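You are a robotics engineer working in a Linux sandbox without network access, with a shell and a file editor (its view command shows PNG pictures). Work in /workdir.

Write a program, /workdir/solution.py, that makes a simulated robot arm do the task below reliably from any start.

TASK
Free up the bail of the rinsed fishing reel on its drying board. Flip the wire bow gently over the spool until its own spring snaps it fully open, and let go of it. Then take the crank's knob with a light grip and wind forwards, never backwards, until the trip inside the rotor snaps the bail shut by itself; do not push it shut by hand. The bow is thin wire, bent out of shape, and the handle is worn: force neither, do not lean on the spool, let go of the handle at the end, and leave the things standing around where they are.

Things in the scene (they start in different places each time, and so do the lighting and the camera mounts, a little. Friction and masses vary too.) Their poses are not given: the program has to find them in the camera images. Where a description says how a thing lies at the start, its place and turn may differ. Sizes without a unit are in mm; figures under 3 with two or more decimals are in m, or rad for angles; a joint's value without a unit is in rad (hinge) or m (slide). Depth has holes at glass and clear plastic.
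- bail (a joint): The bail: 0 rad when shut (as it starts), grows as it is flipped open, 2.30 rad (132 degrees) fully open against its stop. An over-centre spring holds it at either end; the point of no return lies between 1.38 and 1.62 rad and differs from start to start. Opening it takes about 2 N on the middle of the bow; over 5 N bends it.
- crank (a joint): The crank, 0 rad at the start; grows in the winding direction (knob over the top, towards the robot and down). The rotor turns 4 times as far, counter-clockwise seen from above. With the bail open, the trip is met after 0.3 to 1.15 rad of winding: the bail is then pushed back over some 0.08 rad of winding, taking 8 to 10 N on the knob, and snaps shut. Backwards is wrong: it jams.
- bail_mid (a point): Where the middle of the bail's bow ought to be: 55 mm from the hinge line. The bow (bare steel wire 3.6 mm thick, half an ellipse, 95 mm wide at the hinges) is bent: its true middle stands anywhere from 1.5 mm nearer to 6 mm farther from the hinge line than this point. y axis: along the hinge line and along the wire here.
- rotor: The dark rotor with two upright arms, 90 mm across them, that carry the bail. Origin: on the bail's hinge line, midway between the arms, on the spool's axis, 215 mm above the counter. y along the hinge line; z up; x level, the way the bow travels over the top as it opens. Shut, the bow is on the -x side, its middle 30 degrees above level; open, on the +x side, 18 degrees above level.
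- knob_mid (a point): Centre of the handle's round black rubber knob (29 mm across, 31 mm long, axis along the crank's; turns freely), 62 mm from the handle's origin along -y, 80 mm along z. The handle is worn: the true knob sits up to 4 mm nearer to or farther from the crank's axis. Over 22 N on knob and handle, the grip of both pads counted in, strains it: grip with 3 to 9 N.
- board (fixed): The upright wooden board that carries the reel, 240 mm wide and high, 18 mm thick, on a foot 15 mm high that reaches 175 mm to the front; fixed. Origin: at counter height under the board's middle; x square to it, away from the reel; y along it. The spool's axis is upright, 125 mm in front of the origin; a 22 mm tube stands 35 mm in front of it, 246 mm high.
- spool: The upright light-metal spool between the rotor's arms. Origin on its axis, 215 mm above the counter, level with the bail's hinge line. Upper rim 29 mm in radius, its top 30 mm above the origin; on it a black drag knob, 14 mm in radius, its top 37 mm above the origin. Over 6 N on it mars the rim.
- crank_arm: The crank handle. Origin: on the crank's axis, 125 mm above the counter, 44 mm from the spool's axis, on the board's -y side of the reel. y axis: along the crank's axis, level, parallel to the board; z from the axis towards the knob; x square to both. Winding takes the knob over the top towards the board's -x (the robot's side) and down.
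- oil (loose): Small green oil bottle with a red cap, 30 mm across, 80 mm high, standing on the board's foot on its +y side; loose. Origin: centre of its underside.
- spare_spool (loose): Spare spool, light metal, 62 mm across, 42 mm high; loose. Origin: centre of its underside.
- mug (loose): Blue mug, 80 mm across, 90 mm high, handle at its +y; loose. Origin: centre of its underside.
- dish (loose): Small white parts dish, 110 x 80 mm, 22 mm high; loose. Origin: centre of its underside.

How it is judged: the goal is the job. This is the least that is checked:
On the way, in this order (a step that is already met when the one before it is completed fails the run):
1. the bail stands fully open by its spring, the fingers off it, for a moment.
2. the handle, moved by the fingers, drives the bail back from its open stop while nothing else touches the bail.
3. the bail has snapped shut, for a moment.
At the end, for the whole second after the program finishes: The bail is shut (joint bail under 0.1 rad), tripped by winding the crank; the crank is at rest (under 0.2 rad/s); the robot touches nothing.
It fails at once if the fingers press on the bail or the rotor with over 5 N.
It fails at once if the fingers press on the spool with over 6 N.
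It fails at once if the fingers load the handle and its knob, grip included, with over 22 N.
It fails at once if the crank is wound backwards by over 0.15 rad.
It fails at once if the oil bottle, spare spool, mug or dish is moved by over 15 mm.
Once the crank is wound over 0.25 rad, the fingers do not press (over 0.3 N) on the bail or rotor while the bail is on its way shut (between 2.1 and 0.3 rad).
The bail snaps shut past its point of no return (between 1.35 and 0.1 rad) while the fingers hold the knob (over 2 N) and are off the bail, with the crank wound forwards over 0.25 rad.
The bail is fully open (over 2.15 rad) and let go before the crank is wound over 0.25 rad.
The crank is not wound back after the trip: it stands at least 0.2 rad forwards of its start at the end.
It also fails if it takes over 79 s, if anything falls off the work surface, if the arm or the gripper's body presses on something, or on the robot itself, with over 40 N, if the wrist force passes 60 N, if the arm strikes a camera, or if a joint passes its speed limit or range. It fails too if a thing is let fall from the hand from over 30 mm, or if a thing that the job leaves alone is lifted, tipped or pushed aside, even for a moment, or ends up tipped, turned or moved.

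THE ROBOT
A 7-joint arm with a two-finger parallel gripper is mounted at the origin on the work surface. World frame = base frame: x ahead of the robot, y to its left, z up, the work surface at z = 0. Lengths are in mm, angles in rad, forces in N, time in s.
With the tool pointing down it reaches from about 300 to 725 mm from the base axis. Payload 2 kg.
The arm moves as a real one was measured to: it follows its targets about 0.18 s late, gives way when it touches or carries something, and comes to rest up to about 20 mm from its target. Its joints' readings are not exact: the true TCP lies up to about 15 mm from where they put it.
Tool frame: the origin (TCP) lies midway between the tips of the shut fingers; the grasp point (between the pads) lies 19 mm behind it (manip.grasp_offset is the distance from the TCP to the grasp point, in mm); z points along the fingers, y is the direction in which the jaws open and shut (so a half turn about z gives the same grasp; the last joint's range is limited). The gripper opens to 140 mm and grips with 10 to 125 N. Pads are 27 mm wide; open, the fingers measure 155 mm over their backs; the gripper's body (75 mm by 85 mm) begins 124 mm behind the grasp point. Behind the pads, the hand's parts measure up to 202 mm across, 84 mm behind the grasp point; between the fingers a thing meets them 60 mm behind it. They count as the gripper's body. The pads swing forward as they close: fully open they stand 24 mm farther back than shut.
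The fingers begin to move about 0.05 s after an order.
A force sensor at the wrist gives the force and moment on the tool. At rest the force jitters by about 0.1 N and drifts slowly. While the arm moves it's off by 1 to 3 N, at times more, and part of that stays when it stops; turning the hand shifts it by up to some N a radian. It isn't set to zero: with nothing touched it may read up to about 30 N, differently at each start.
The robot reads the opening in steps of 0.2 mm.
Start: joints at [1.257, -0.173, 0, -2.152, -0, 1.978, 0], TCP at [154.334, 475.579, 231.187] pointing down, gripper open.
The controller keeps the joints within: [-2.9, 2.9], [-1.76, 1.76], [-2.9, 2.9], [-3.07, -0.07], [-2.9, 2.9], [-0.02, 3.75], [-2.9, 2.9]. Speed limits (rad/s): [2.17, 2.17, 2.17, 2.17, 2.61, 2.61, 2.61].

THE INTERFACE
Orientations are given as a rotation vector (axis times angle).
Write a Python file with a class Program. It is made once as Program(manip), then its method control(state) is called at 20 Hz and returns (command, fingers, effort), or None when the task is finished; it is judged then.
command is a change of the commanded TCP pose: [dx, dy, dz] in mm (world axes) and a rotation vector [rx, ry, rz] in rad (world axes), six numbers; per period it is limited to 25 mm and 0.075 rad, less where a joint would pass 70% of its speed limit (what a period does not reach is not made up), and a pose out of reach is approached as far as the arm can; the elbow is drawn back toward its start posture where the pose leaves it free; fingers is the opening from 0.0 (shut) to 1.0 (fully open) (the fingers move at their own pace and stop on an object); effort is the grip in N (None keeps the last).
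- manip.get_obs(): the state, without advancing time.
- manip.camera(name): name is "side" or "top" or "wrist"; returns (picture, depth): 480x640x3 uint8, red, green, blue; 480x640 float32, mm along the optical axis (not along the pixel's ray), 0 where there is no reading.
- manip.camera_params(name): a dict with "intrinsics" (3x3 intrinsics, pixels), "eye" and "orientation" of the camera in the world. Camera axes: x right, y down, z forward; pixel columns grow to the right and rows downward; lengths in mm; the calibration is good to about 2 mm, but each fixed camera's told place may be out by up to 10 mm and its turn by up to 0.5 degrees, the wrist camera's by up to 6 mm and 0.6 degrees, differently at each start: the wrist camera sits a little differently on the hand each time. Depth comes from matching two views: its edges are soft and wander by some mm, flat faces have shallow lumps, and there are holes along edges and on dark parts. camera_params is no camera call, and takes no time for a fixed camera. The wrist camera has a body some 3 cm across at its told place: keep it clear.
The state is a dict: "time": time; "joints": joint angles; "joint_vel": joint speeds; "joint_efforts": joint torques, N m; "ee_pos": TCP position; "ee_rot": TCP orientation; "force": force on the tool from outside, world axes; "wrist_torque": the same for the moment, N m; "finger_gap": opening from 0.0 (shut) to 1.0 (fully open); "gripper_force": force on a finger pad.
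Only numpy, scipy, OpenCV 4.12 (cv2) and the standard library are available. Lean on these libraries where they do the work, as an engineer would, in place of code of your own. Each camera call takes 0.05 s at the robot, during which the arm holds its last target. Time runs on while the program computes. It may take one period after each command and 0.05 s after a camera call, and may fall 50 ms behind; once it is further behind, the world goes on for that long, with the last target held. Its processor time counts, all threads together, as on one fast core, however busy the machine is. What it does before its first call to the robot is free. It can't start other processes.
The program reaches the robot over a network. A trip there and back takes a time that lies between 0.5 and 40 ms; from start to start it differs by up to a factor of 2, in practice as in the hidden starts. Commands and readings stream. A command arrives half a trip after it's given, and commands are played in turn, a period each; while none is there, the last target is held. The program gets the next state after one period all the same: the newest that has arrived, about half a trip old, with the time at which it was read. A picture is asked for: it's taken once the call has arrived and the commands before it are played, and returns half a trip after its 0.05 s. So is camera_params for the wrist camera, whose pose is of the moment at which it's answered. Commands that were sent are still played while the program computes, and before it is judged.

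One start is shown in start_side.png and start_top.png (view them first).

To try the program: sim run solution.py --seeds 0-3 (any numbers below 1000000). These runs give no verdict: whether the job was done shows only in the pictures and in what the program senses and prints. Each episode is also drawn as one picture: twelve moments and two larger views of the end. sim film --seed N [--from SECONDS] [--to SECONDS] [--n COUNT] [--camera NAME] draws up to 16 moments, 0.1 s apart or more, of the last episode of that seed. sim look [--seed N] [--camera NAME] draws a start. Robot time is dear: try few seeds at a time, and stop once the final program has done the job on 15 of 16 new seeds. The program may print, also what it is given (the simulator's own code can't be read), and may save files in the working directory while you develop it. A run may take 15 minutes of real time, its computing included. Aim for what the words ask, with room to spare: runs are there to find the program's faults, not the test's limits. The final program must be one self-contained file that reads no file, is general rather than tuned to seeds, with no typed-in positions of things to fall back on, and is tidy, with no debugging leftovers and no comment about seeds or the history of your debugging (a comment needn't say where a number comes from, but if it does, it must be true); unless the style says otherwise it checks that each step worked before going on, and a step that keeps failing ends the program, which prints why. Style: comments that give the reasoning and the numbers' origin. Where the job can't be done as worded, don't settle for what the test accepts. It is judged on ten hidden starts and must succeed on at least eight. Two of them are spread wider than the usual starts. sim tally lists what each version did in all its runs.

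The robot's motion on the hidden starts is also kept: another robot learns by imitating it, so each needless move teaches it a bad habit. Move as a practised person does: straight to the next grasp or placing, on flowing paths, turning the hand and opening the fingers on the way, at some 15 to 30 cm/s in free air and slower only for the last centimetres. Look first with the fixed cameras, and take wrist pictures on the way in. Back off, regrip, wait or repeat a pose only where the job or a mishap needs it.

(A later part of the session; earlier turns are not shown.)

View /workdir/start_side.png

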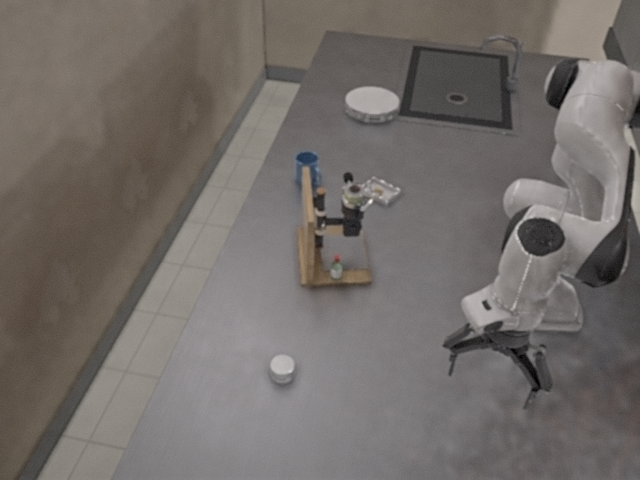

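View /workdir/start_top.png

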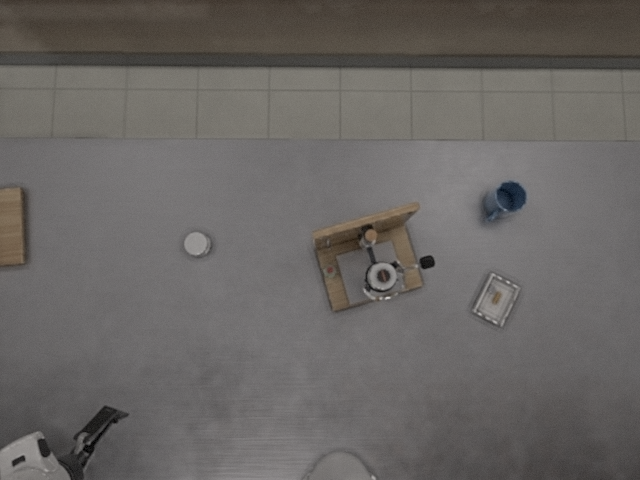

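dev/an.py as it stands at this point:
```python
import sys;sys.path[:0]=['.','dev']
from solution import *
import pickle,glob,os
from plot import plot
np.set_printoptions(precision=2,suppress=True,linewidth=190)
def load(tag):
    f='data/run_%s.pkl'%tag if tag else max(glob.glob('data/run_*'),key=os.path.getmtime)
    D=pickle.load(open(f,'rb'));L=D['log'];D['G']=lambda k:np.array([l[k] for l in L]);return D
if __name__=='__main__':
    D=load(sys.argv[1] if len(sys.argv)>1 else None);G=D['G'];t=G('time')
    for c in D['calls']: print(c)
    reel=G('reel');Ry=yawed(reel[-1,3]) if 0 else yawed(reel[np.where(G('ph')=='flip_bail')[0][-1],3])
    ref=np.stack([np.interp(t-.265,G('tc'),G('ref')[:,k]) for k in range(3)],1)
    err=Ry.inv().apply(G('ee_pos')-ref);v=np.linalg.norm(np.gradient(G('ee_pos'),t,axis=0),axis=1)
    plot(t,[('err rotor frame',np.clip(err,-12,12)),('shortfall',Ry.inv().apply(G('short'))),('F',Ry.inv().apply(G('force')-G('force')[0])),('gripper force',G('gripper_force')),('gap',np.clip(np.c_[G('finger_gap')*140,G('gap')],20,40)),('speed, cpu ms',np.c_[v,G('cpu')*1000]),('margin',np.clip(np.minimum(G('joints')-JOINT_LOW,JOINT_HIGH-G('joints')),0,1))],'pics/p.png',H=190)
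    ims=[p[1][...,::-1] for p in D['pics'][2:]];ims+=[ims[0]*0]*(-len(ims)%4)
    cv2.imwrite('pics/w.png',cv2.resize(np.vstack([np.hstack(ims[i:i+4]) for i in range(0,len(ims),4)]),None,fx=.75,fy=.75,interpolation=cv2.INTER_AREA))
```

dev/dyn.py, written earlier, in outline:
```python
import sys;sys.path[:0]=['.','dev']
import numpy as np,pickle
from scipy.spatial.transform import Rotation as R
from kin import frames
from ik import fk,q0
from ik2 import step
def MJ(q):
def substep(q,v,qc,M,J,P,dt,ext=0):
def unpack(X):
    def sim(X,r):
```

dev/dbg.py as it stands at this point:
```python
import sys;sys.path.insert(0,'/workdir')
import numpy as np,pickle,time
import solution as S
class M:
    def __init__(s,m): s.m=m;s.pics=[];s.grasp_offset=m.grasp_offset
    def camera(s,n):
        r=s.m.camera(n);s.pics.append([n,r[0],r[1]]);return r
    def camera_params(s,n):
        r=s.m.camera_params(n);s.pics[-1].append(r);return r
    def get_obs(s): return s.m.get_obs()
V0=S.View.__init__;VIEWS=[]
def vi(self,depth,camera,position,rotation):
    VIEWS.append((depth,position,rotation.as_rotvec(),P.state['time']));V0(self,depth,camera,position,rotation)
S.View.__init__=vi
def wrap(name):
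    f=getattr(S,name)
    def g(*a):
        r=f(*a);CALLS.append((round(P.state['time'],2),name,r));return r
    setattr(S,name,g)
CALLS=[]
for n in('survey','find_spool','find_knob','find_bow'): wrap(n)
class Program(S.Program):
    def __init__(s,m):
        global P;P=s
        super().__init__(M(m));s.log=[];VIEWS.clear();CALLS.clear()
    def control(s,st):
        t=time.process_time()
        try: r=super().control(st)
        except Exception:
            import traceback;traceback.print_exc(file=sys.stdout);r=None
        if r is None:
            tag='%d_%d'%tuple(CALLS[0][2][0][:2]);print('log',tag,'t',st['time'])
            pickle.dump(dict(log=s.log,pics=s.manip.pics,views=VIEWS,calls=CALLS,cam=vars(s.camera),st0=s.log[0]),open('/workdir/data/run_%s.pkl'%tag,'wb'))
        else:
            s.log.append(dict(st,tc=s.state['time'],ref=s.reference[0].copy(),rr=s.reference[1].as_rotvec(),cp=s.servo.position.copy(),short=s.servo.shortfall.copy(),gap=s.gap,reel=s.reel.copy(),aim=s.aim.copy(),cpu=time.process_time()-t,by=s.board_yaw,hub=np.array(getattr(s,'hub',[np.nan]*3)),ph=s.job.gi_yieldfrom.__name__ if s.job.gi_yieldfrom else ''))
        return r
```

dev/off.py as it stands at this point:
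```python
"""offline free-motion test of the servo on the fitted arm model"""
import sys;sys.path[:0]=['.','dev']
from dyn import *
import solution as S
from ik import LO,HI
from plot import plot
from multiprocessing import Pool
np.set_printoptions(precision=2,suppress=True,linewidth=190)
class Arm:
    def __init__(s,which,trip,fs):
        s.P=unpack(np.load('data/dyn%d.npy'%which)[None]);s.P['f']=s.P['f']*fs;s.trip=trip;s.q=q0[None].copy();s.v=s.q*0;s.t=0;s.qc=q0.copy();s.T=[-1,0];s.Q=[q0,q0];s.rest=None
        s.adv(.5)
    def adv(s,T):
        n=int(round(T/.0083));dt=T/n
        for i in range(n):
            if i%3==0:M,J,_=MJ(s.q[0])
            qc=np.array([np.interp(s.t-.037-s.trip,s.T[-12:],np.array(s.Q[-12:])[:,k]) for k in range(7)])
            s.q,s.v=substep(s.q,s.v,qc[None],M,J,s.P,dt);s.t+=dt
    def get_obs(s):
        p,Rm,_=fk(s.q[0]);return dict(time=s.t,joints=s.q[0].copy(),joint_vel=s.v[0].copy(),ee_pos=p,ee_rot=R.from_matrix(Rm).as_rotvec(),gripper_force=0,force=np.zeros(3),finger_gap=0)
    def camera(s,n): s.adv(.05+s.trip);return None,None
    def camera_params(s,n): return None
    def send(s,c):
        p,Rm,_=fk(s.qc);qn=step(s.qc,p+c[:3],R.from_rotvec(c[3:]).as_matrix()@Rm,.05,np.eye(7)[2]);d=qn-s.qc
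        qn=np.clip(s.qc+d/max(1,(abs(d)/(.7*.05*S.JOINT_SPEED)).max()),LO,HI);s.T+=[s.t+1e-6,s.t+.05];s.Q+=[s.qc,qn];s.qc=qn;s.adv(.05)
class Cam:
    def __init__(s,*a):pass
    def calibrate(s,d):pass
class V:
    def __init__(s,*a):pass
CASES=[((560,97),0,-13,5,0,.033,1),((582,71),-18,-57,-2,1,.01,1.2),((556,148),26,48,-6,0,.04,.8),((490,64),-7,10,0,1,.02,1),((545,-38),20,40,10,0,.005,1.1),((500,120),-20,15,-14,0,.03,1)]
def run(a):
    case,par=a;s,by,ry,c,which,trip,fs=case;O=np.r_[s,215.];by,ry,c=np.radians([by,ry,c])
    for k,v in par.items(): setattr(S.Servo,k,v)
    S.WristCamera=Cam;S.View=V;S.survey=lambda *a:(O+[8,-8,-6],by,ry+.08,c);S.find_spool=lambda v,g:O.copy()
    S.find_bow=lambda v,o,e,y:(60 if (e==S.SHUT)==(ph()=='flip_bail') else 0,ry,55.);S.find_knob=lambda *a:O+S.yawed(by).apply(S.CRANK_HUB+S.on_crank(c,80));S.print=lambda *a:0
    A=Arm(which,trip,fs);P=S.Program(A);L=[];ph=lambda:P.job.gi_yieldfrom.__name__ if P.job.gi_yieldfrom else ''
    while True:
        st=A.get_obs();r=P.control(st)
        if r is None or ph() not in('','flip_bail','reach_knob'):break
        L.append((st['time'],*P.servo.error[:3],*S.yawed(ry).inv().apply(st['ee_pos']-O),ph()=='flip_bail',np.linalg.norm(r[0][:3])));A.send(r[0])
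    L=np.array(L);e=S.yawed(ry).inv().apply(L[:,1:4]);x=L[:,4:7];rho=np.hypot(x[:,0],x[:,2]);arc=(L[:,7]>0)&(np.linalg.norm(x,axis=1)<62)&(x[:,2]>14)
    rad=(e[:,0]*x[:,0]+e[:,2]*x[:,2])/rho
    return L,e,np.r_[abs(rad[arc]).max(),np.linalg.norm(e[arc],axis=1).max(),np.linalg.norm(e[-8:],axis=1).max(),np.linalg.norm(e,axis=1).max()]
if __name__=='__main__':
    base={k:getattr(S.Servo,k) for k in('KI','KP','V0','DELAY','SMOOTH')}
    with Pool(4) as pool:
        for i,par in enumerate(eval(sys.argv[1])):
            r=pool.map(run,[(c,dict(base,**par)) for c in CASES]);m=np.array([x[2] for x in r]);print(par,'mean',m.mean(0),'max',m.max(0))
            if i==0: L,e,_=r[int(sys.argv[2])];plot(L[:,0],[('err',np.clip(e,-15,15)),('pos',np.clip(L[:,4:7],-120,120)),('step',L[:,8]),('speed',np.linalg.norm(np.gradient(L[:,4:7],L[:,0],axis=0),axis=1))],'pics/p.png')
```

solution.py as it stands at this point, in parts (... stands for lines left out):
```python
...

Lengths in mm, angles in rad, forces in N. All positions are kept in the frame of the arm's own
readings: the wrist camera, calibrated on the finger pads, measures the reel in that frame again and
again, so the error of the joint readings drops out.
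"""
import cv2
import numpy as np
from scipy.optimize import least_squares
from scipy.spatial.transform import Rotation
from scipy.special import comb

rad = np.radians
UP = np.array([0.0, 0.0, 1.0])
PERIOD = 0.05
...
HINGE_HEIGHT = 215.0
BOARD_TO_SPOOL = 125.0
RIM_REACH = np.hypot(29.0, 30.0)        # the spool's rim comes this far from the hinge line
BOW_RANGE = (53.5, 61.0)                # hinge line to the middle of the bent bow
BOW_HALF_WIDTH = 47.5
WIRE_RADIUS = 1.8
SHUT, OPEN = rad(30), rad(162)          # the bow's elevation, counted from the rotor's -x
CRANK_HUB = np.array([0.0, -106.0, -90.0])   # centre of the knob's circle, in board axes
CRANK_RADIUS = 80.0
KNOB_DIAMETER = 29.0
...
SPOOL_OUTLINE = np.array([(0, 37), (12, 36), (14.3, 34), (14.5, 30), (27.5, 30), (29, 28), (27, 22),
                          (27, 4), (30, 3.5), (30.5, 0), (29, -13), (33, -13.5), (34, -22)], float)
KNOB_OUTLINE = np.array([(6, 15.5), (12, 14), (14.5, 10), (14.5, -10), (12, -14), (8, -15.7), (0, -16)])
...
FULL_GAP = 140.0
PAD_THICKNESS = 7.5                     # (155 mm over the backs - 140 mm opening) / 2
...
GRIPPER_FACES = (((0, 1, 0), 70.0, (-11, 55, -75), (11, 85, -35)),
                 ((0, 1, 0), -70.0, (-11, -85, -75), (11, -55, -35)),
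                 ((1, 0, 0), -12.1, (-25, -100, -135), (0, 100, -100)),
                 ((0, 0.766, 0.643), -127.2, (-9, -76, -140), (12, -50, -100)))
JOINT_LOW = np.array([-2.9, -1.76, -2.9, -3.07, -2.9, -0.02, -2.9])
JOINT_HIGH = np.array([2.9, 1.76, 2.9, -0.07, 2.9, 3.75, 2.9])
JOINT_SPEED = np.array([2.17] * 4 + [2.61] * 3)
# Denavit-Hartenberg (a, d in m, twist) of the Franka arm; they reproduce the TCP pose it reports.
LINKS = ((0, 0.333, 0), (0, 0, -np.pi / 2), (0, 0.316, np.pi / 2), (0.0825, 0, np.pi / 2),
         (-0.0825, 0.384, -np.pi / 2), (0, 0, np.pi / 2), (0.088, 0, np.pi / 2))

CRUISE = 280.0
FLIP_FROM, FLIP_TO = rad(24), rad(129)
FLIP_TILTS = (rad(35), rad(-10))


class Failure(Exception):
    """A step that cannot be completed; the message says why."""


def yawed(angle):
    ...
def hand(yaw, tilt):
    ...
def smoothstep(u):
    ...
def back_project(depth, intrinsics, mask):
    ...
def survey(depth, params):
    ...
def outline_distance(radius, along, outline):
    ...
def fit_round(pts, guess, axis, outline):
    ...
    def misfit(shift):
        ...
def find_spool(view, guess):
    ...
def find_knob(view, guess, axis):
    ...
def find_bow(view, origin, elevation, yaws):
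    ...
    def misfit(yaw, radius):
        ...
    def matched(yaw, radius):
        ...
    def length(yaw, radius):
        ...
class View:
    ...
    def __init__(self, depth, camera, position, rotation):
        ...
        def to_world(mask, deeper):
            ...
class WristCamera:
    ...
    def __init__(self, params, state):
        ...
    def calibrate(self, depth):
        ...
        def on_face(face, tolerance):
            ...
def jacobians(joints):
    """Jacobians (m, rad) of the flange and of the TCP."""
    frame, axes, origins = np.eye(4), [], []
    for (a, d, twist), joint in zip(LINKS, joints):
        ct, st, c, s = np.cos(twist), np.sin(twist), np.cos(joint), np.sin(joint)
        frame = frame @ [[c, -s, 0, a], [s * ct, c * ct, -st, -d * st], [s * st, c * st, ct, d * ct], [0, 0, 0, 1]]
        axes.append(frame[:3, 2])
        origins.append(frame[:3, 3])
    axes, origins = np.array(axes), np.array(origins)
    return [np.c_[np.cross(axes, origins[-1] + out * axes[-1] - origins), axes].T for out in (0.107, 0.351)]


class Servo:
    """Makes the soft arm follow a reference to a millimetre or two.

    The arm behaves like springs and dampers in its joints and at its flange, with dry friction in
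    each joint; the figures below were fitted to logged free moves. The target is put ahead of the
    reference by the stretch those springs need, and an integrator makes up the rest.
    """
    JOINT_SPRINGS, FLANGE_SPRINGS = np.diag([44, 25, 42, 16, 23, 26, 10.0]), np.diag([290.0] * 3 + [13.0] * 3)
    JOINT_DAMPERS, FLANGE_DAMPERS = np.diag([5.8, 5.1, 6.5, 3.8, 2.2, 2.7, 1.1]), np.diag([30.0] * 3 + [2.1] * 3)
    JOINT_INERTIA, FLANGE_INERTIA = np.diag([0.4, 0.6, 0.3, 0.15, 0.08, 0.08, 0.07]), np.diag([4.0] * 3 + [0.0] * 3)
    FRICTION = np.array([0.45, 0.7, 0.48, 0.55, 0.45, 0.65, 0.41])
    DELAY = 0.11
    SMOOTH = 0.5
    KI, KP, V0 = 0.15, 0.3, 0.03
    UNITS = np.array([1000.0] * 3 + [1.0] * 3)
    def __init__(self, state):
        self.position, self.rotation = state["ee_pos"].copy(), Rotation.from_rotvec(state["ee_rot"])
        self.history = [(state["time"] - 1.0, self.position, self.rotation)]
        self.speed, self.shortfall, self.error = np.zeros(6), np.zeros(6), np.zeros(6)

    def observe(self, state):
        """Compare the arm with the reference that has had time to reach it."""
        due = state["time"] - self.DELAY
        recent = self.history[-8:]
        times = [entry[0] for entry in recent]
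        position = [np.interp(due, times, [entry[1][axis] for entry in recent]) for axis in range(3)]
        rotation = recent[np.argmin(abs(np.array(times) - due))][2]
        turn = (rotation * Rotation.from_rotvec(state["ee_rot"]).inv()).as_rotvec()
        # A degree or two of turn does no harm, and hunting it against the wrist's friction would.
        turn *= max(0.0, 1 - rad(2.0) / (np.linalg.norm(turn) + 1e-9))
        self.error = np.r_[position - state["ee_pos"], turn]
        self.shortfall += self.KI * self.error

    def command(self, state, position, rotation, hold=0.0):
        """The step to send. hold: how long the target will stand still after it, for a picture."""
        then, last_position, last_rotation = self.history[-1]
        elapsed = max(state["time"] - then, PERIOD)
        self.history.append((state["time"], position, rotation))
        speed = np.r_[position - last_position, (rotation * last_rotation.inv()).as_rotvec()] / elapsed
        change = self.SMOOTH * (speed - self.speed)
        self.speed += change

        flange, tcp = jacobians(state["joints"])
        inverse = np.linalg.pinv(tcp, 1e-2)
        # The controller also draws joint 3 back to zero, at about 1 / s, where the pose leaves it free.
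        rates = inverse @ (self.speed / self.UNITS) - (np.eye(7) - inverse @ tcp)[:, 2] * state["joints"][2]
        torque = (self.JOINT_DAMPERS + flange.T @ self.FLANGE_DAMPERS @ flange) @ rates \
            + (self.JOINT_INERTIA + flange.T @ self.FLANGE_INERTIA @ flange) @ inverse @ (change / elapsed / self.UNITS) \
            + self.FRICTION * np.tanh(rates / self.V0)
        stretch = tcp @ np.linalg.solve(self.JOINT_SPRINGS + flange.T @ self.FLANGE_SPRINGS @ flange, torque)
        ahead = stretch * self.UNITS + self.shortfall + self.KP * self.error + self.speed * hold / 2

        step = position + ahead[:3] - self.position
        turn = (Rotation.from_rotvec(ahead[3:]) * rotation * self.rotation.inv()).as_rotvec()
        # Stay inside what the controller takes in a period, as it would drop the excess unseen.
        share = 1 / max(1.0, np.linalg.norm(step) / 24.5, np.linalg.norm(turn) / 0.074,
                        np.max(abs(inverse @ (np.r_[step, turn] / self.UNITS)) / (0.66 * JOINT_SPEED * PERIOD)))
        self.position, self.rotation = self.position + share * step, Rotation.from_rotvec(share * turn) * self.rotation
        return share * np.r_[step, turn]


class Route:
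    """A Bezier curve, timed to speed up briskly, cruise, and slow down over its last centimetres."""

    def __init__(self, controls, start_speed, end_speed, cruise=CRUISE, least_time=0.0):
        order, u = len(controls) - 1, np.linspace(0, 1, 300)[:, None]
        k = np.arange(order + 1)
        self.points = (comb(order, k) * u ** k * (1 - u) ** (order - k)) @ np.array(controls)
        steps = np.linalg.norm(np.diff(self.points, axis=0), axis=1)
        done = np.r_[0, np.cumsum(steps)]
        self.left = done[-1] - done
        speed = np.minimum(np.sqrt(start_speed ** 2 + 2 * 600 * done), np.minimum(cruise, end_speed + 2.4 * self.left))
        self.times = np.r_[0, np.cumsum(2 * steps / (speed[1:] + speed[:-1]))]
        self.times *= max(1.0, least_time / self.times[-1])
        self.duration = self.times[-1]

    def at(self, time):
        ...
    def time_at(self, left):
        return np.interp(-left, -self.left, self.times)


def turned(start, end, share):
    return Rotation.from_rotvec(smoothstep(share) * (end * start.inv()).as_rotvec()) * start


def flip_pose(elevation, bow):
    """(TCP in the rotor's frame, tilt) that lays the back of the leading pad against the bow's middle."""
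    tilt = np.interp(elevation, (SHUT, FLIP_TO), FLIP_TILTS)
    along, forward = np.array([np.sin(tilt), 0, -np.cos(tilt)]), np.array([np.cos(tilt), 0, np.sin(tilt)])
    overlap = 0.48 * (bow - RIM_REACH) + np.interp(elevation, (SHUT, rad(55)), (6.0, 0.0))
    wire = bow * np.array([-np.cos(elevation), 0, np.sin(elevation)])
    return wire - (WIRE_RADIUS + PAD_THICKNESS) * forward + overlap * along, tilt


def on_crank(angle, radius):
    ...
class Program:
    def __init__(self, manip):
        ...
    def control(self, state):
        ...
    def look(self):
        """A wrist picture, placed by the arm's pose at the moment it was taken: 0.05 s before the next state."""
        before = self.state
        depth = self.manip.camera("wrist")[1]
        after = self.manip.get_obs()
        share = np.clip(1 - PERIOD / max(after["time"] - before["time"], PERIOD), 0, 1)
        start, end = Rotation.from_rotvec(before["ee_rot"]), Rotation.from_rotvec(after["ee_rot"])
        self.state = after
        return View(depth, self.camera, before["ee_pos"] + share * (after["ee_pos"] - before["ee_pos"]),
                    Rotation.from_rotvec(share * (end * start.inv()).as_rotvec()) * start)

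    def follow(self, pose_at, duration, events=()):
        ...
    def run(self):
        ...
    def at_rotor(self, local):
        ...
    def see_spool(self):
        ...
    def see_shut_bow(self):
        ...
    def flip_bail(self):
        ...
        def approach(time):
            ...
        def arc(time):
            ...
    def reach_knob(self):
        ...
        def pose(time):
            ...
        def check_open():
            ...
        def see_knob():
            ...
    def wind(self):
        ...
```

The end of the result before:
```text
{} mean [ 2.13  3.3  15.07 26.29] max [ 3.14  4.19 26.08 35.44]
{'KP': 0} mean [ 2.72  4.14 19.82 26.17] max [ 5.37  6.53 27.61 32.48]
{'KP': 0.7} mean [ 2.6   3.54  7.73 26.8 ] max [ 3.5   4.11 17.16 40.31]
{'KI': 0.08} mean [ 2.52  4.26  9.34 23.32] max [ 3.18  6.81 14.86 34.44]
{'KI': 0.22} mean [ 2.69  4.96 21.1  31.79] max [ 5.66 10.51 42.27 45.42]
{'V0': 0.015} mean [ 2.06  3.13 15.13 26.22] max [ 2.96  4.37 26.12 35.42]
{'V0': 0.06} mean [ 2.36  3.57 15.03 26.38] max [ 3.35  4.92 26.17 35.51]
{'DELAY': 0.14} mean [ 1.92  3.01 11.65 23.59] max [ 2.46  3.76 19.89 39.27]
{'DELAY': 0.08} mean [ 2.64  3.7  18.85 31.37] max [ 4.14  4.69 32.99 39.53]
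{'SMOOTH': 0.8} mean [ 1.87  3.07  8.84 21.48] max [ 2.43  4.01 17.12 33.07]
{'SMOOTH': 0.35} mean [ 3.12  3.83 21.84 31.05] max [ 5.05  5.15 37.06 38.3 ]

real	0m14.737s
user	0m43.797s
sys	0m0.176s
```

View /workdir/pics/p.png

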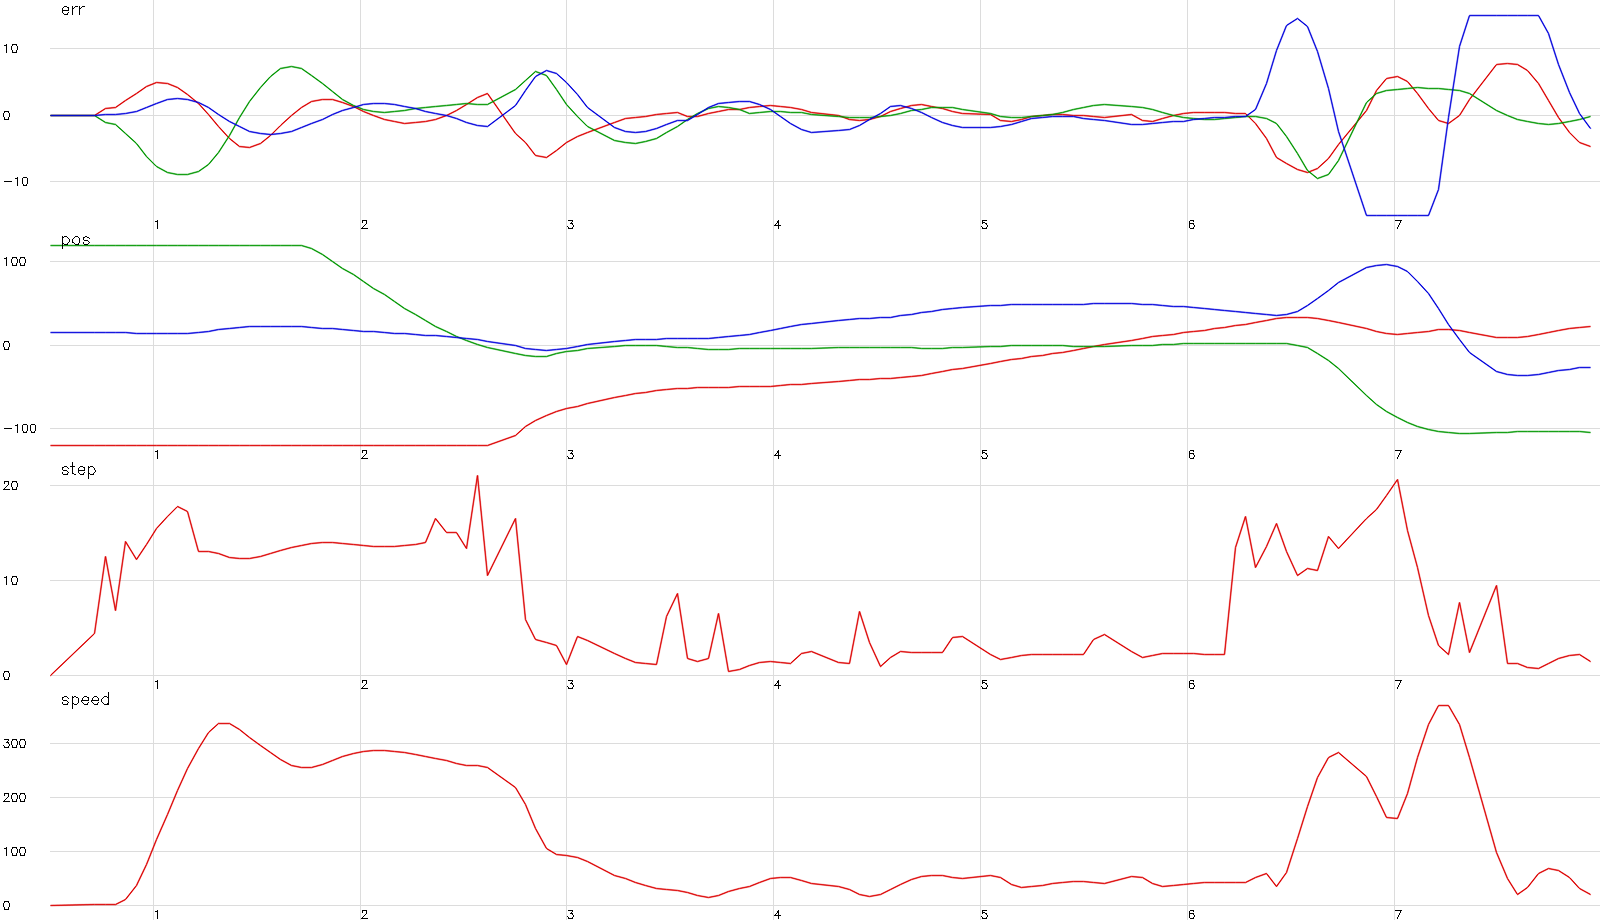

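```bash
cd /workdir; cat > /tmp/a.py <<'E'
import sys;sys.path[:0]=['.','dev']
from an import *
D=load('559_97');G=D['G'];t=G('time');k=(t>3.1)&(t<6)
x=yawed(-.216).inv().apply(G('ee_pos')-G('aim')[:,:3]);z=Rotation.from_rotvec(G('ee_rot')).apply([0,0,1]);F=Rotation.from_rotvec(G('ee_rot')).inv().apply(G('force')-G('force')[0])
print(np.c_[t,x,np.degrees(np.arctan2(z[:,0],-z[:,2])),2*G('gripper_force'),F][k][::2])
k=(t>9)&(t<9.7);print(np.c_[t,G('gap'),G('finger_gap')*140,G('gripper_force')][k])
from dyn import MJ
A=[];b=[]
for q in G('joints')[30::5]:
    M,J,_=MJ(q);M=M*.85+.075*np.eye(7);A.append(np.array([np.diag(np.eye(7)[i]).ravel() for i in range(7)]+[(J[:3].T@J[:3]).ravel()]).T);b.append(M.ravel())
A=np.vstack(A);b=np.concatenate(b);x=np.linalg.lstsq(A,b,rcond=None)[0];print(x,np.std(A@x-b),np.std(b))
E
python3 /tmp/a.py
```

```text
[[  3.15 -46.14   1.18   1.2   33.7    0.    -0.05   0.89   0.12]
 [  3.25 -44.52   2.13   3.46  33.73   0.    -0.24   0.17  -0.16]
 [  3.35 -44.38   3.25   5.51  33.69   0.66  -0.58  -0.17   0.12]
 [  3.45 -44.93   4.25   6.56  33.34   0.68  -0.39  -1.35   0.12]
 [  3.55 -45.13   5.47   8.76  32.58   0.65  -0.32  -0.8    0.54]
 [  3.65 -44.73   5.12  13.07  31.58   0.68  -0.37  -0.85   0.64]
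 [  3.83 -44.05   3.08  23.74  29.47   0.8    0.34  -0.98  -0.16]
 [  3.93 -42.83   1.8   29.7   28.72   0.86   0.86  -0.37   0.08]
 [  4.03 -43.37  -0.08  32.76  27.53   0.89   0.22  -0.59   0.84]
 [  4.13 -43.48  -1.61  35.02  26.16   0.9    0.16  -1.37   0.1 ]
 [  4.23 -42.75  -2.78  37.19  24.45   0.93   0.47  -1.49   0.01]
 [  4.33 -40.22  -3.28  39.72  22.63   1.02   0.54  -0.75   0.51]
 [  4.43 -37.2   -2.7   42.23  20.7    1.49  -0.13  -1.71  -1.55]
 [  4.62 -30.23  -2.24  46.64  16.95   1.47  -1.18  -0.4   -2.62]
 [  4.72 -25.74  -1.5   47.73  15.27   1.42  -0.91  -1.02  -1.9 ]
 [  4.82 -21.99  -0.75  47.98  13.17   1.38  -0.32  -1.01  -1.16]
 [  4.92 -17.55   0.12  48.02  11.15   1.26  -1.24  -1.3   -0.81]
 [  5.02 -12.9    0.72  47.96   9.16   1.19  -0.65  -1.6   -0.56]
 [  5.12  -8.4    1.59  48.39   7.22   1.08  -1.23  -1.08  -0.57]
 [  5.3    0.16   1.73  48.7    3.54   1.    -0.4   -0.67   0.29]
 [  5.4    4.89   2.25  47.29   1.86   0.55   0.19  -1.06  -0.45]
 [  5.5    8.84   1.99  46.4   -0.13   0.5   -0.26  -1.12   0.09]
 [  5.6   13.08   1.28  45.09  -2.1    0.18   0.6   -0.41  -0.05]
 [  5.7   17.65   0.01  43.74  -3.99   0.    -0.15   0.46  -0.26]
 [  5.8   21.57  -0.84  42.24  -5.92   0.    -0.18   0.26  -0.1 ]
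 [  5.9   25.07  -1.02  40.38  -7.78   0.    -0.4    0.43  -0.02]]
[[ 9.02 28.6  29.14  0.92]
 [ 9.07 28.4  28.83  0.92]
 [ 9.12 28.2  28.67  0.92]
 [ 9.17 28.   28.52  0.95]
 [ 9.22 27.8  28.36  1.66]
 [ 9.27 27.6  28.21  2.87]
 [ 9.32 27.4  28.05  4.32]
 [ 9.37 27.2  27.9   5.93]
 [ 9.42 27.2  27.74  7.66]
 [ 9.47 27.2  27.59  9.49]
 [ 9.52 27.2  27.59  9.72]
 [ 9.57 27.2  27.59  9.72]
 [ 9.62 27.2  27.59  9.73]
 [ 9.67 27.2  27.59  9.73]]
[ 0.14  0.7   0.12 -0.01  0.1   0.07  0.08  4.1 ] 0.039254719022015695 0.4723909729281779
```

```bash
cd /workdir; python3 - <<'E'
s=open('solution.py').read()
s=s.replace("np.diag([0.4, 0.6, 0.3, 0.15, 0.08, 0.08, 0.07]), np.diag([4.0] * 3","np.diag([0.14, 0.7, 0.12, 0.0, 0.1, 0.07, 0.08]), np.diag([4.1] * 3")
s=s.replace("DELAY = 0.11\n    SMOOTH = 0.5\n    KI, KP, V0 = 0.15, 0.3, 0.03","DELAY = 0.13\n    SMOOTH = 0.7\n    KI, KP, V0 = 0.13, 0.4, 0.02")
s=s.replace('''        self.error = np.r_[position - state["ee_pos"], turn]
        self.shortfall += self.KI * self.error
''','''        self.error = np.r_[position - state["ee_pos"] if self.guide is None else self.guide(state["ee_pos"]), turn]
        if not self.clipped:
            self.shortfall += self.KI * self.error
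''').replace('''np.zeros(6), np.zeros(6), np.zeros(6)
''','''np.zeros(6), np.zeros(6), np.zeros(6)
        self.clipped = False
        self.guide = None       # if set: maps the TCP's position to the only error that is to be corrected
''').replace('''        self.position, self.rotation = self.position + share''','''        self.clipped = share < 0.8
        self.position, self.rotation = self.position + share''')
s=s.replace("from scipy.optimize","from scipy.interpolate import CubicHermiteSpline\nfrom scipy.optimize")
s=s.replace('''CRUISE = 280.0
FLIP_FROM, FLIP_TO = rad(24), rad(129)
FLIP_TILTS = (rad(35), rad(-10))
''','''# The flip starts 6 degrees short of the bow and ends 6 past the latest point of no return (1.62 rad).
FLIP_FROM, FLIP_TO = SHUT - rad(6), SHUT + 1.62 + rad(6)
# Leaning back at the end lifts the trailing pad over the drag knob.
FLIP_END_TILT = rad(-10)
GRIP = 5.5                              # per pad: inside the 3 to 9 N asked for, 11 of the handle's 22 N
KNOB_DEPTH = 23.0                       # the knob's centre behind the fingertips
KNOB_CLEAR_GAP = 56.0                   # 13 mm to spare on either side of the knob
WIND_RATE = 0.55                        # rad/s, 44 mm/s at the knob
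LATEST_TRIP = 1.15 + 0.08               # winding by which the bail must have been tripped
TRIES = 3
''')
s=s.replace("cruise=CRUISE","cruise=280.0")
a=s.index('def flip_pose')
s=s[:a]+'''def flip_pose(elevation, bow, start_tilt):
    """(TCP in the rotor's frame, tilt) that lays the back of the leading pad against the bow's middle.

    The hand turns with the bow, so that the pad pushes it round rather than towards its hinges. The
    tip runs midway between the wire and the spool's rim. It starts 6 mm deeper, where there is room,
    and draws out as it lifts: friction then helps the bow up, where pushing in would wedge it.
    """
    tilt = start_tilt + (FLIP_END_TILT - start_tilt) * smoothstep((elevation - FLIP_FROM) / (FLIP_TO - FLIP_FROM))
    along, forward = np.array([np.sin(tilt), 0, -np.cos(tilt)]), np.array([np.cos(tilt), 0, np.sin(tilt)])
    overlap = (bow - RIM_REACH) / 2 + np.interp(elevation, (SHUT, rad(60)), (6.0, 0.0))
    wire = bow * np.array([-np.cos(elevation), 0, np.sin(elevation)])
    return wire - (WIRE_RADIUS + PAD_THICKNESS) * forward + overlap * along, tilt


def flip_start_tilt(origin, rotor_yaw):
    """As much tilt, up to 33 degrees, as keeps the wrist far enough out for the elbow's range."""
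    for tilt in rad(np.arange(33, 19, -1)):
        # The wrist is 351 mm up the hand's axis; the tips come in from about 90 mm before the spool's axis.
        wrist = origin + yawed(rotor_yaw).apply([-90 - 351 * np.sin(tilt), 0, 0])
        if np.hypot(wrist[0], wrist[1]) > 250:
            break
    return tilt


def on_crank(angle, radius):
    """The knob's place from the hub, in board axes; the angle counts from upright, winding forwards."""
    return radius * np.array([-np.sin(angle), 0.0, np.cos(angle)])


def crank_angle(offset):
    return np.arctan2(-offset[0], offset[2])


class Eased:
    """A measured quantity: `seen` jumps with each picture, `value` glides after it to steer the arm."""

    def __init__(self, value):
        self.seen = self.value = value

    def ease(self):
        self.value = self.value + 0.25 * (self.seen - self.value)


# ---------------------------------------------------------------- the job

class Program:
    """The job is a generator that yields the hand's reference pose once a period."""

    def __init__(self, manip):
        self.manip = manip
        self.servo = None
        self.gap = FULL_GAP
        self.hold = 0.0
        self.job = self.run()

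    def control(self, state):
        self.state = state
        self.servo = self.servo or Servo(state)
        self.servo.observe(state)
        try:
            self.reference = next(self.job)
        except StopIteration:
            return None
        except Failure as failure:
            print("Stopped:", failure)
            return None
        # The least effort, 10 N, is too much for the knob: the grip is set by the opening instead.
        return self.servo.command(self.state, *self.reference, self.hold), self.gap / FULL_GAP, 10.0

    def run(self):
        self.find_reel()
        for attempt in range(TRIES):
            if (yield from self.flip_bail(again=attempt > 0)) and (yield from self.reach_knob(check_bail=True)):
                break
            print("The bail is not open yet.")
        else:
            yield from self.withdraw()
            raise Failure("the bail does not stay open")

        for attempt in range(TRIES):
            if attempt > 0 and not (yield from self.reach_knob(check_bail=False)):
                yield from self.withdraw()
                continue
            tripped = (yield from self.grip_knob()) and (yield from self.wind())
            bail = yield from self.withdraw()
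            if bail == "shut":
                print("Done: the bail was flipped open and the crank tripped it shut.")
                return
            if tripped and bail is None:
                raise Failure("the trip was felt, but the wrist camera cannot confirm that the bail is shut")
            print("The bail has not tripped yet.")
        raise Failure("winding does not trip the bail")

    # -- looking

    def find_reel(self):
        origin, board_yaw, rotor_yaw, crank = survey(self.manip.camera("top")[1], self.manip.camera_params("top"))
        depth = self.manip.camera("wrist")[1]
        self.camera = WristCamera(self.manip.camera_params("wrist"), self.state)
        self.camera.calibrate(depth)
        self.board_yaw, self.board = board_yaw, yawed(board_yaw)
        self.crank = on_crank(crank, CRANK_RADIUS)      # from the hub to the knob
        self.origin, self.rotor_yaw, self.bow = Eased(origin), Eased(rotor_yaw), Eased(np.mean(BOW_RANGE))
        self.knob = Eased(self.expected_knob())
        self.reference = self.servo.position, self.servo.rotation
        self.state = self.manip.get_obs()

    def expected_knob(self):
        return self.origin.seen + self.board.apply(CRANK_HUB + self.crank)

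    def look(self):
        """A wrist picture, placed by the arm's pose when it was taken: 0.05 s before the state that follows it."""
        before = self.state
        depth = self.manip.camera("wrist")[1]
        self.state = after = self.manip.get_obs()
        share = 1 - PERIOD / max(after["time"] - before["time"], PERIOD)
        start, end = Rotation.from_rotvec(before["ee_rot"]), Rotation.from_rotvec(after["ee_rot"])
        return View(depth, self.camera, before["ee_pos"] + share * (after["ee_pos"] - before["ee_pos"]),
                    turned(start, end, share))

    def see_spool(self, view):
        origin = find_spool(view, self.origin.seen)
        if origin is not None:
            self.origin.seen = origin
        return origin is not None

    def see_bail(self, view):
        """'open', 'shut', or None if the picture does not tell."""
        if not self.see_spool(view):
            return None
        yaws = self.rotor_yaw.seen + rad(np.arange(-32, 33, 4))
        bows = {name: find_bow(view, self.origin.seen, elevation, yaws)
                for name, elevation in (("shut", SHUT), ("open", OPEN))}
        name = max(bows, key=bows.get)
        # The rotor's arms alone pass for up to 18 mm of wire.
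        if bows[name][0] < 24:
            return None
        self.rotor_yaw.seen, self.bow.seen = bows[name][1:]
        return name

    def see_knob(self, view, guess):
        knob = find_knob(view, guess, self.board.apply([0, 1, 0]))
        if knob is not None:
            self.knob.seen = knob
        return knob is not None

    # -- moving

    def pad_load(self):
        """Sum over both pads: the gripper reports their mean, also for a push on a pad's back or tip."""
        return 2 * self.state["gripper_force"]

    def follow(self, pose_at, duration, looks=(), load_limit=np.inf):
        """Play pose_at(time), handing a wrist picture to each (time, call) of looks on the way.

        Returns False as soon as a call does, or the pads are loaded past the limit.
        """
        looks, start = list(looks), self.state["time"] - PERIOD
        self.hold = 0.0
        while self.pad_load() < load_limit:
            if self.hold and looks.pop(0)[1](self.look()) is False:
                break
            time = self.state["time"] - start
            # A picture holds the target for 0.05 s and a network trip; the servo leads to bridge that.
            self.hold = 0.075 if looks and time + PERIOD >= looks[0][0] else 0.0
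            for quantity in (self.origin, self.rotor_yaw, self.bow, self.knob):
                quantity.ease()
            yield pose_at(min(time, duration))
            if time >= duration and not looks:
                return True
        self.hold = 0.0
        return False

    def at_rotor(self, local):
        return self.origin.value + yawed(self.rotor_yaw.value).apply(local)

    def flip_bail(self, again):
        """Hook the shut fingers under the bow and carry it over the spool. False if something resisted."""
        self.gap = 0.0
        start_tilt = flip_start_tilt(self.origin.seen, self.rotor_yaw.seen)
        start, start_turn = self.reference
        to_rotor = yawed(self.rotor_yaw.value).inv()
        start = to_rotor.apply(start - self.origin.value)
        entry = flip_pose(FLIP_FROM, self.bow.value, start_tilt)[0]
        # Coming from the reel itself, first draw the fingers straight back and clear of it.
        clear = [start + to_rotor.apply(start_turn.apply([0, 0, -70])), entry + [-60, 0, 130]] if again else []
        hook = [entry + offset for offset in ([-150, 0, 90], [-65, 0, 5], [-12, 0, -12], [0, 0, 0])]
        swing = (hand(self.rotor_yaw.value, start_tilt) * start_turn.inv()).magnitude()
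        route = Route([start] + clear + hook, 0, 26, least_time=1.2 + swing / 0.8)
        sightings = []

        def approach(time):
            local = route.at(time) + flip_pose(FLIP_FROM, self.bow.value, start_tilt)[0] - entry
            share = smoothstep(time / route.time_at(12))
            return self.at_rotor(local), turned(start_turn, hand(self.rotor_yaw.value, start_tilt), share)

        def sight(view):
            sightings.append(self.see_bail(view))
            # The top camera alone can be 25 mm out: too much to go on to the wire with.
            return len(sightings) < 2 or any(sightings)

        elevation = CubicHermiteSpline((0, 1.2, 2.8), (FLIP_FROM, rad(62), FLIP_TO), (0.45, 0.72, 0.55))

        def arc(time):
            local, tilt = flip_pose(float(elevation(time)), self.bow.value, start_tilt)
            return self.at_rotor(local), hand(self.rotor_yaw.value, tilt)

        def track(view):
            self.see_spool(view)

        # The joint readings' error shifts by up to 8 mm as the hand turns, so the spool is seen thrice more.
        return (yield from self.follow(approach, route.duration, [(route.time_at(left), sight) for left in (75, 20)])) \\
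            and (yield from self.follow(arc, elevation.x[-1], [(time, track) for time in (0.8, 1.5, 2.1)], 3.8))

    def reach_knob(self, check_bail):
        """Lift off, cross to the knob and straddle it. False if the bail is not open or the knob is not found."""
        start, start_turn = self.reference
        self.knob = Eased(self.expected_knob())
        angle = crank_angle(self.crank)
        self.tilt = float(np.clip(0.45 * angle, 0.0, rad(15)))
        grasp_turn = hand(self.board_yaw, self.tilt)
        back = grasp_turn.apply([0, 0, -1])
        # Aiming 2 mm ahead makes the rear pad touch first, so closing can only nudge the crank forwards.
        grasp = -KNOB_DEPTH * back + grasp_turn.apply([0, -2, 0])
        start = start - self.knob.value
        swing = (grasp_turn * start_turn.inv()).magnitude()
        lift = [start + 30 * UP] if check_bail else []
        route = Route([start] + lift + [105 * back, 50 * back, grasp], 25, 18, cruise=160, least_time=1.3 + swing / 0.8)
        found = []

        def pose(time):
            if time > route.time_at(8):
                self.gap = KNOB_DIAMETER + 9
            return self.knob.value + route.at(time), turned(start_turn, grasp_turn, smoothstep(time / route.time_at(15)))

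        def first_look(view):
            if check_bail and self.see_bail(view) != "open":
                return False
            self.gap = KNOB_CLEAR_GAP
            found.append(self.see_knob(view, self.expected_knob()))
            if check_bail and found[0]:     # knob and spool in one picture give the crank's angle and radius
                self.crank = (self.board.inv().apply(self.knob.seen - self.origin.seen) - CRANK_HUB) * [1, 0, 1]
            return True

        def second_look(view):
            return self.see_knob(view, self.knob.seen) or found[0]

        return (yield from self.follow(pose, route.duration, [(0.45, first_look), (route.time_at(42), second_look)], 6.0))

    def grip_knob(self):
        """Close lightly. The knob gives about 9 N per mm, from an opening of 28.3 mm down."""
        for self.gap in KNOB_DIAMETER + np.array([6.0, 3.5, 1.8, 0.6, -0.3, -0.9, -1.2, -1.2, -1.2]):
            yield self.reference
        for _ in range(30):
            if self.state["gripper_force"] > GRIP - 2:
                return True
            self.gap -= 0.1
            yield self.reference
        return False

    def wind(self):
        """Wind forwards until the trip's resistance has come and gone. False if it is not felt."""
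        radius, first = np.linalg.norm(self.crank), crank_angle(self.crank)
        held = self.state["ee_pos"] + Rotation.from_rotvec(self.state["ee_rot"]).apply([0, 0, -KNOB_DEPTH])
        self.hub = hub = self.reference[0] + self.reference[1].apply([0, 0, -KNOB_DEPTH]) - self.board.apply(on_crank(first + 2 / radius, radius))
        first += 2 / radius

        def from_hub(position):
            return self.board.inv().apply(position + Rotation.from_rotvec(self.state["ee_rot"]).apply([0, 0, -KNOB_DEPTH]) - hub)

        def off_circle(position):
            offset = from_hub(position)
            error = self.board.apply(on_crank(crank_angle(offset), radius) - offset)
            return error * max(0.0, 1 - 2.5 / (np.linalg.norm(error) + 1e-9))

        self.servo.guide = off_circle
        unloaded, aim, rate, peak, stop, settle = self.state["force"].copy(), first, 0.0, 0.0, None, 0
        while settle < 9:
            angle = crank_angle(from_hub(self.state["ee_pos"]))
            force = self.board.inv().apply(unloaded - self.state["force"])
            drive = force @ [-np.cos(angle), 0, -np.sin(angle)]
            peak = max(peak, drive)
            self.dbg = (angle - first, aim - first, drive, self.tilt, *force, *from_hub(self.state["ee_pos"]))
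            if stop is None and peak > 5.5 and drive < peak - 3.5:
                stop = angle + 0.2
            if stop is not None:
                aim = max(min(aim, stop), aim - 0.05)
                settle += 1
                rate = 0.0
            elif angle > first + LATEST_TRIP + 0.15 or aim > angle + 0.7 or self.pad_load() > 19:
                break
            else:
                rate = min(WIND_RATE, rate + 0.11)
                aim += rate * PERIOD
            margin = np.minimum(self.state["joints"] - JOINT_LOW, JOINT_HIGH - self.state["joints"]).min()
            if aim > 0:
                self.tilt = min(rad(30), self.tilt + 0.45 * rate * PERIOD * np.clip((margin - 0.15) / 0.15, -1, 1))
            if drive < 4:
                self.gap += np.clip(0.02 * (self.state["gripper_force"] - GRIP), -0.05, 0.05)
            turn = hand(self.board_yaw, self.tilt)
            yield hub + self.board.apply(on_crank(aim, radius)) + turn.apply([0, 0, KNOB_DEPTH]), turn
        self.servo.guide = None
        self.crank = on_crank(angle, radius)
        self.rotor_yaw = Eased(self.rotor_yaw.seen + 4 * (angle - first + 2 / radius))
        return stop is not None

    def withdraw(self):
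        """Let go, lift the hand clear, and return the bail's state as seen on the way up."""
        self.gap = KNOB_CLEAR_GAP
        for _ in range(2):
            yield self.reference
        start, start_turn = self.reference
        end = self.origin.seen + self.board.apply([-35, -75, 115])
        route = Route([start, start + start_turn.apply([0, 0, -70]), end + self.board.apply([-15, -25, -40]), end], 0, 40, cruise=200, least_time=1.2)
        states = []

        def pose(time):
            position = route.at(time)
            if position[2] > self.origin.seen[2] + 50:      # above the reel: open wide to clear the camera's view
                self.gap = FULL_GAP
            return position, turned(start_turn, hand(self.board_yaw, rad(5)), smoothstep(time / route.duration))

        yield from self.follow(pose, route.duration, [(route.duration, lambda view: states.append(self.see_bail(view)))])
        return states[0]
'''
s=s.replace("Rotation.from_rotvec(smoothstep(share) * (end","Rotation.from_rotvec(share * (end")
open('solution.py','w').write(s)

s=open('dev/dbg.py').read()
s=s.replace("reel=s.reel.copy(),aim=s.aim.copy()","org=s.origin.value.copy(),ry=s.rotor_yaw.value,bow=s.bow.value,err=s.servo.error.copy(),dbg=s.dbg").replace("s.log=[];","s.log=[];s.dbg=(np.nan,)*10;").replace("            s.log.append(","            ph=s.job.gi_yieldfrom.__name__\n            if ph!='wind': s.dbg=(np.nan,)*10\n            s.log.append(")
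open('dev/dbg.py','w').write(s)
s=open('dev/off.py').read()
s=s.replace("(60 if (e==S.SHUT)==(ph()=='flip_bail') else 0,ry,55.)","(60 if (e==S.SHUT)==(ph()in('','flip_bail')) else 0,ry,55.)").replace("ph=lambda:P.job.gi_yieldfrom.__name__ if P.job.gi_yieldfrom else ''","cur=[''];ph=lambda:cur[0]").replace("r=P.control(st)\n","r=P.control(st);cur[0]=P.job.gi_yieldfrom.__name__ if r else 'x'\n")
s=s.replace("np.linalg.norm(r[0][:3])))","np.linalg.norm(r[0][:3]),np.minimum(st['joints']-LO,HI-st['joints']).min(),abs(st['joint_vel']/S.JOINT_SPEED).max()))").replace("np.linalg.norm(e,axis=1).max()]","np.linalg.norm(e,axis=1).max(),L[:,9].min(),L[:,10].max(),L[-1,0]]").replace("if i==0: L","if i==0: print(m);L")
s=s.replace("(500,120),-20,15,-14,0,.03,1)]","(500,120),-20,15,-14,0,.03,1),((465,30),0,0,10,0,.03,1),((470,-60),30,70,10,0,.03,1),((625,170),30,65,-20,0,.03,1),((625,-60),-30,-70,-20,0,.03,1),((465,60),-10,35,20,0,.03,1),((620,0),30,-10,-20,0,.03,1)]")
open('dev/off.py','w').write(s)
E
export OMP_NUM_THREADS=1 OPENBLAS_NUM_THREADS=1; time python3 dev/off.py "[{},{'KP':.7},{'KI':.09},{'SMOOTH':1},{'DELAY':.11}]" 0
```

View /workdir/pics/p.png

```text
{} mean [ 2.82  3.54  8.3  14.87  0.3   0.43  8.63] max [11.16 11.32 59.21 59.21  0.85  0.57  9.27]
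[[ 1.52  1.99  4.08 11.78  0.31  0.42  8.15]
 [ 1.7   3.5   2.57  8.02  0.85  0.27  8.49]
 [ 1.82  2.63  4.19 17.92  0.31  0.5   8.41]
 [ 1.65  1.89  3.58  8.38  0.17  0.42  8.23]
 [ 4.03  4.92  6.06  7.98  0.19  0.44  8.8 ]
 [ 1.73  1.97  2.41  8.31  0.16  0.41  8.37]
 [ 1.37  1.68  3.59  9.83  0.21  0.42  8.27]
 [ 2.63  3.88 59.21 59.21  0.04  0.52  9.27]
 [11.16 11.32  5.36 16.89  0.05  0.57  8.82]
 [ 2.09  3.22  2.41  8.24  0.84  0.29  8.97]
 [ 2.17  2.95  2.68 11.62  0.12  0.48  8.87]
 [ 1.94  2.5   3.49 10.27  0.33  0.43  8.87]]
{'KP': 0.7} mean [ 2.84  3.47  7.81 14.83  0.3   0.43  8.63] max [ 9.8  10.05 55.52 55.52  0.85  0.58  9.27]
{'KI': 0.09} mean [ 2.94  3.51  7.98 14.79  0.3   0.43  8.63] max [11.44 11.63 63.59 63.59  0.85  0.57  9.27]
{'SMOOTH': 1} mean [ 2.72  3.41  7.73 12.71  0.3   0.43  8.63] max [11.02 11.19 58.67 58.67  0.85  0.57  9.27]
{'DELAY': 0.11} mean [ 3.12  3.77  8.16 17.46  0.3   0.44  8.63] max [11.81 11.92 61.59 61.59  0.86  0.57  9.27]

real	0m14.242s
user	0m47.228s
sys	0m0.161s
```

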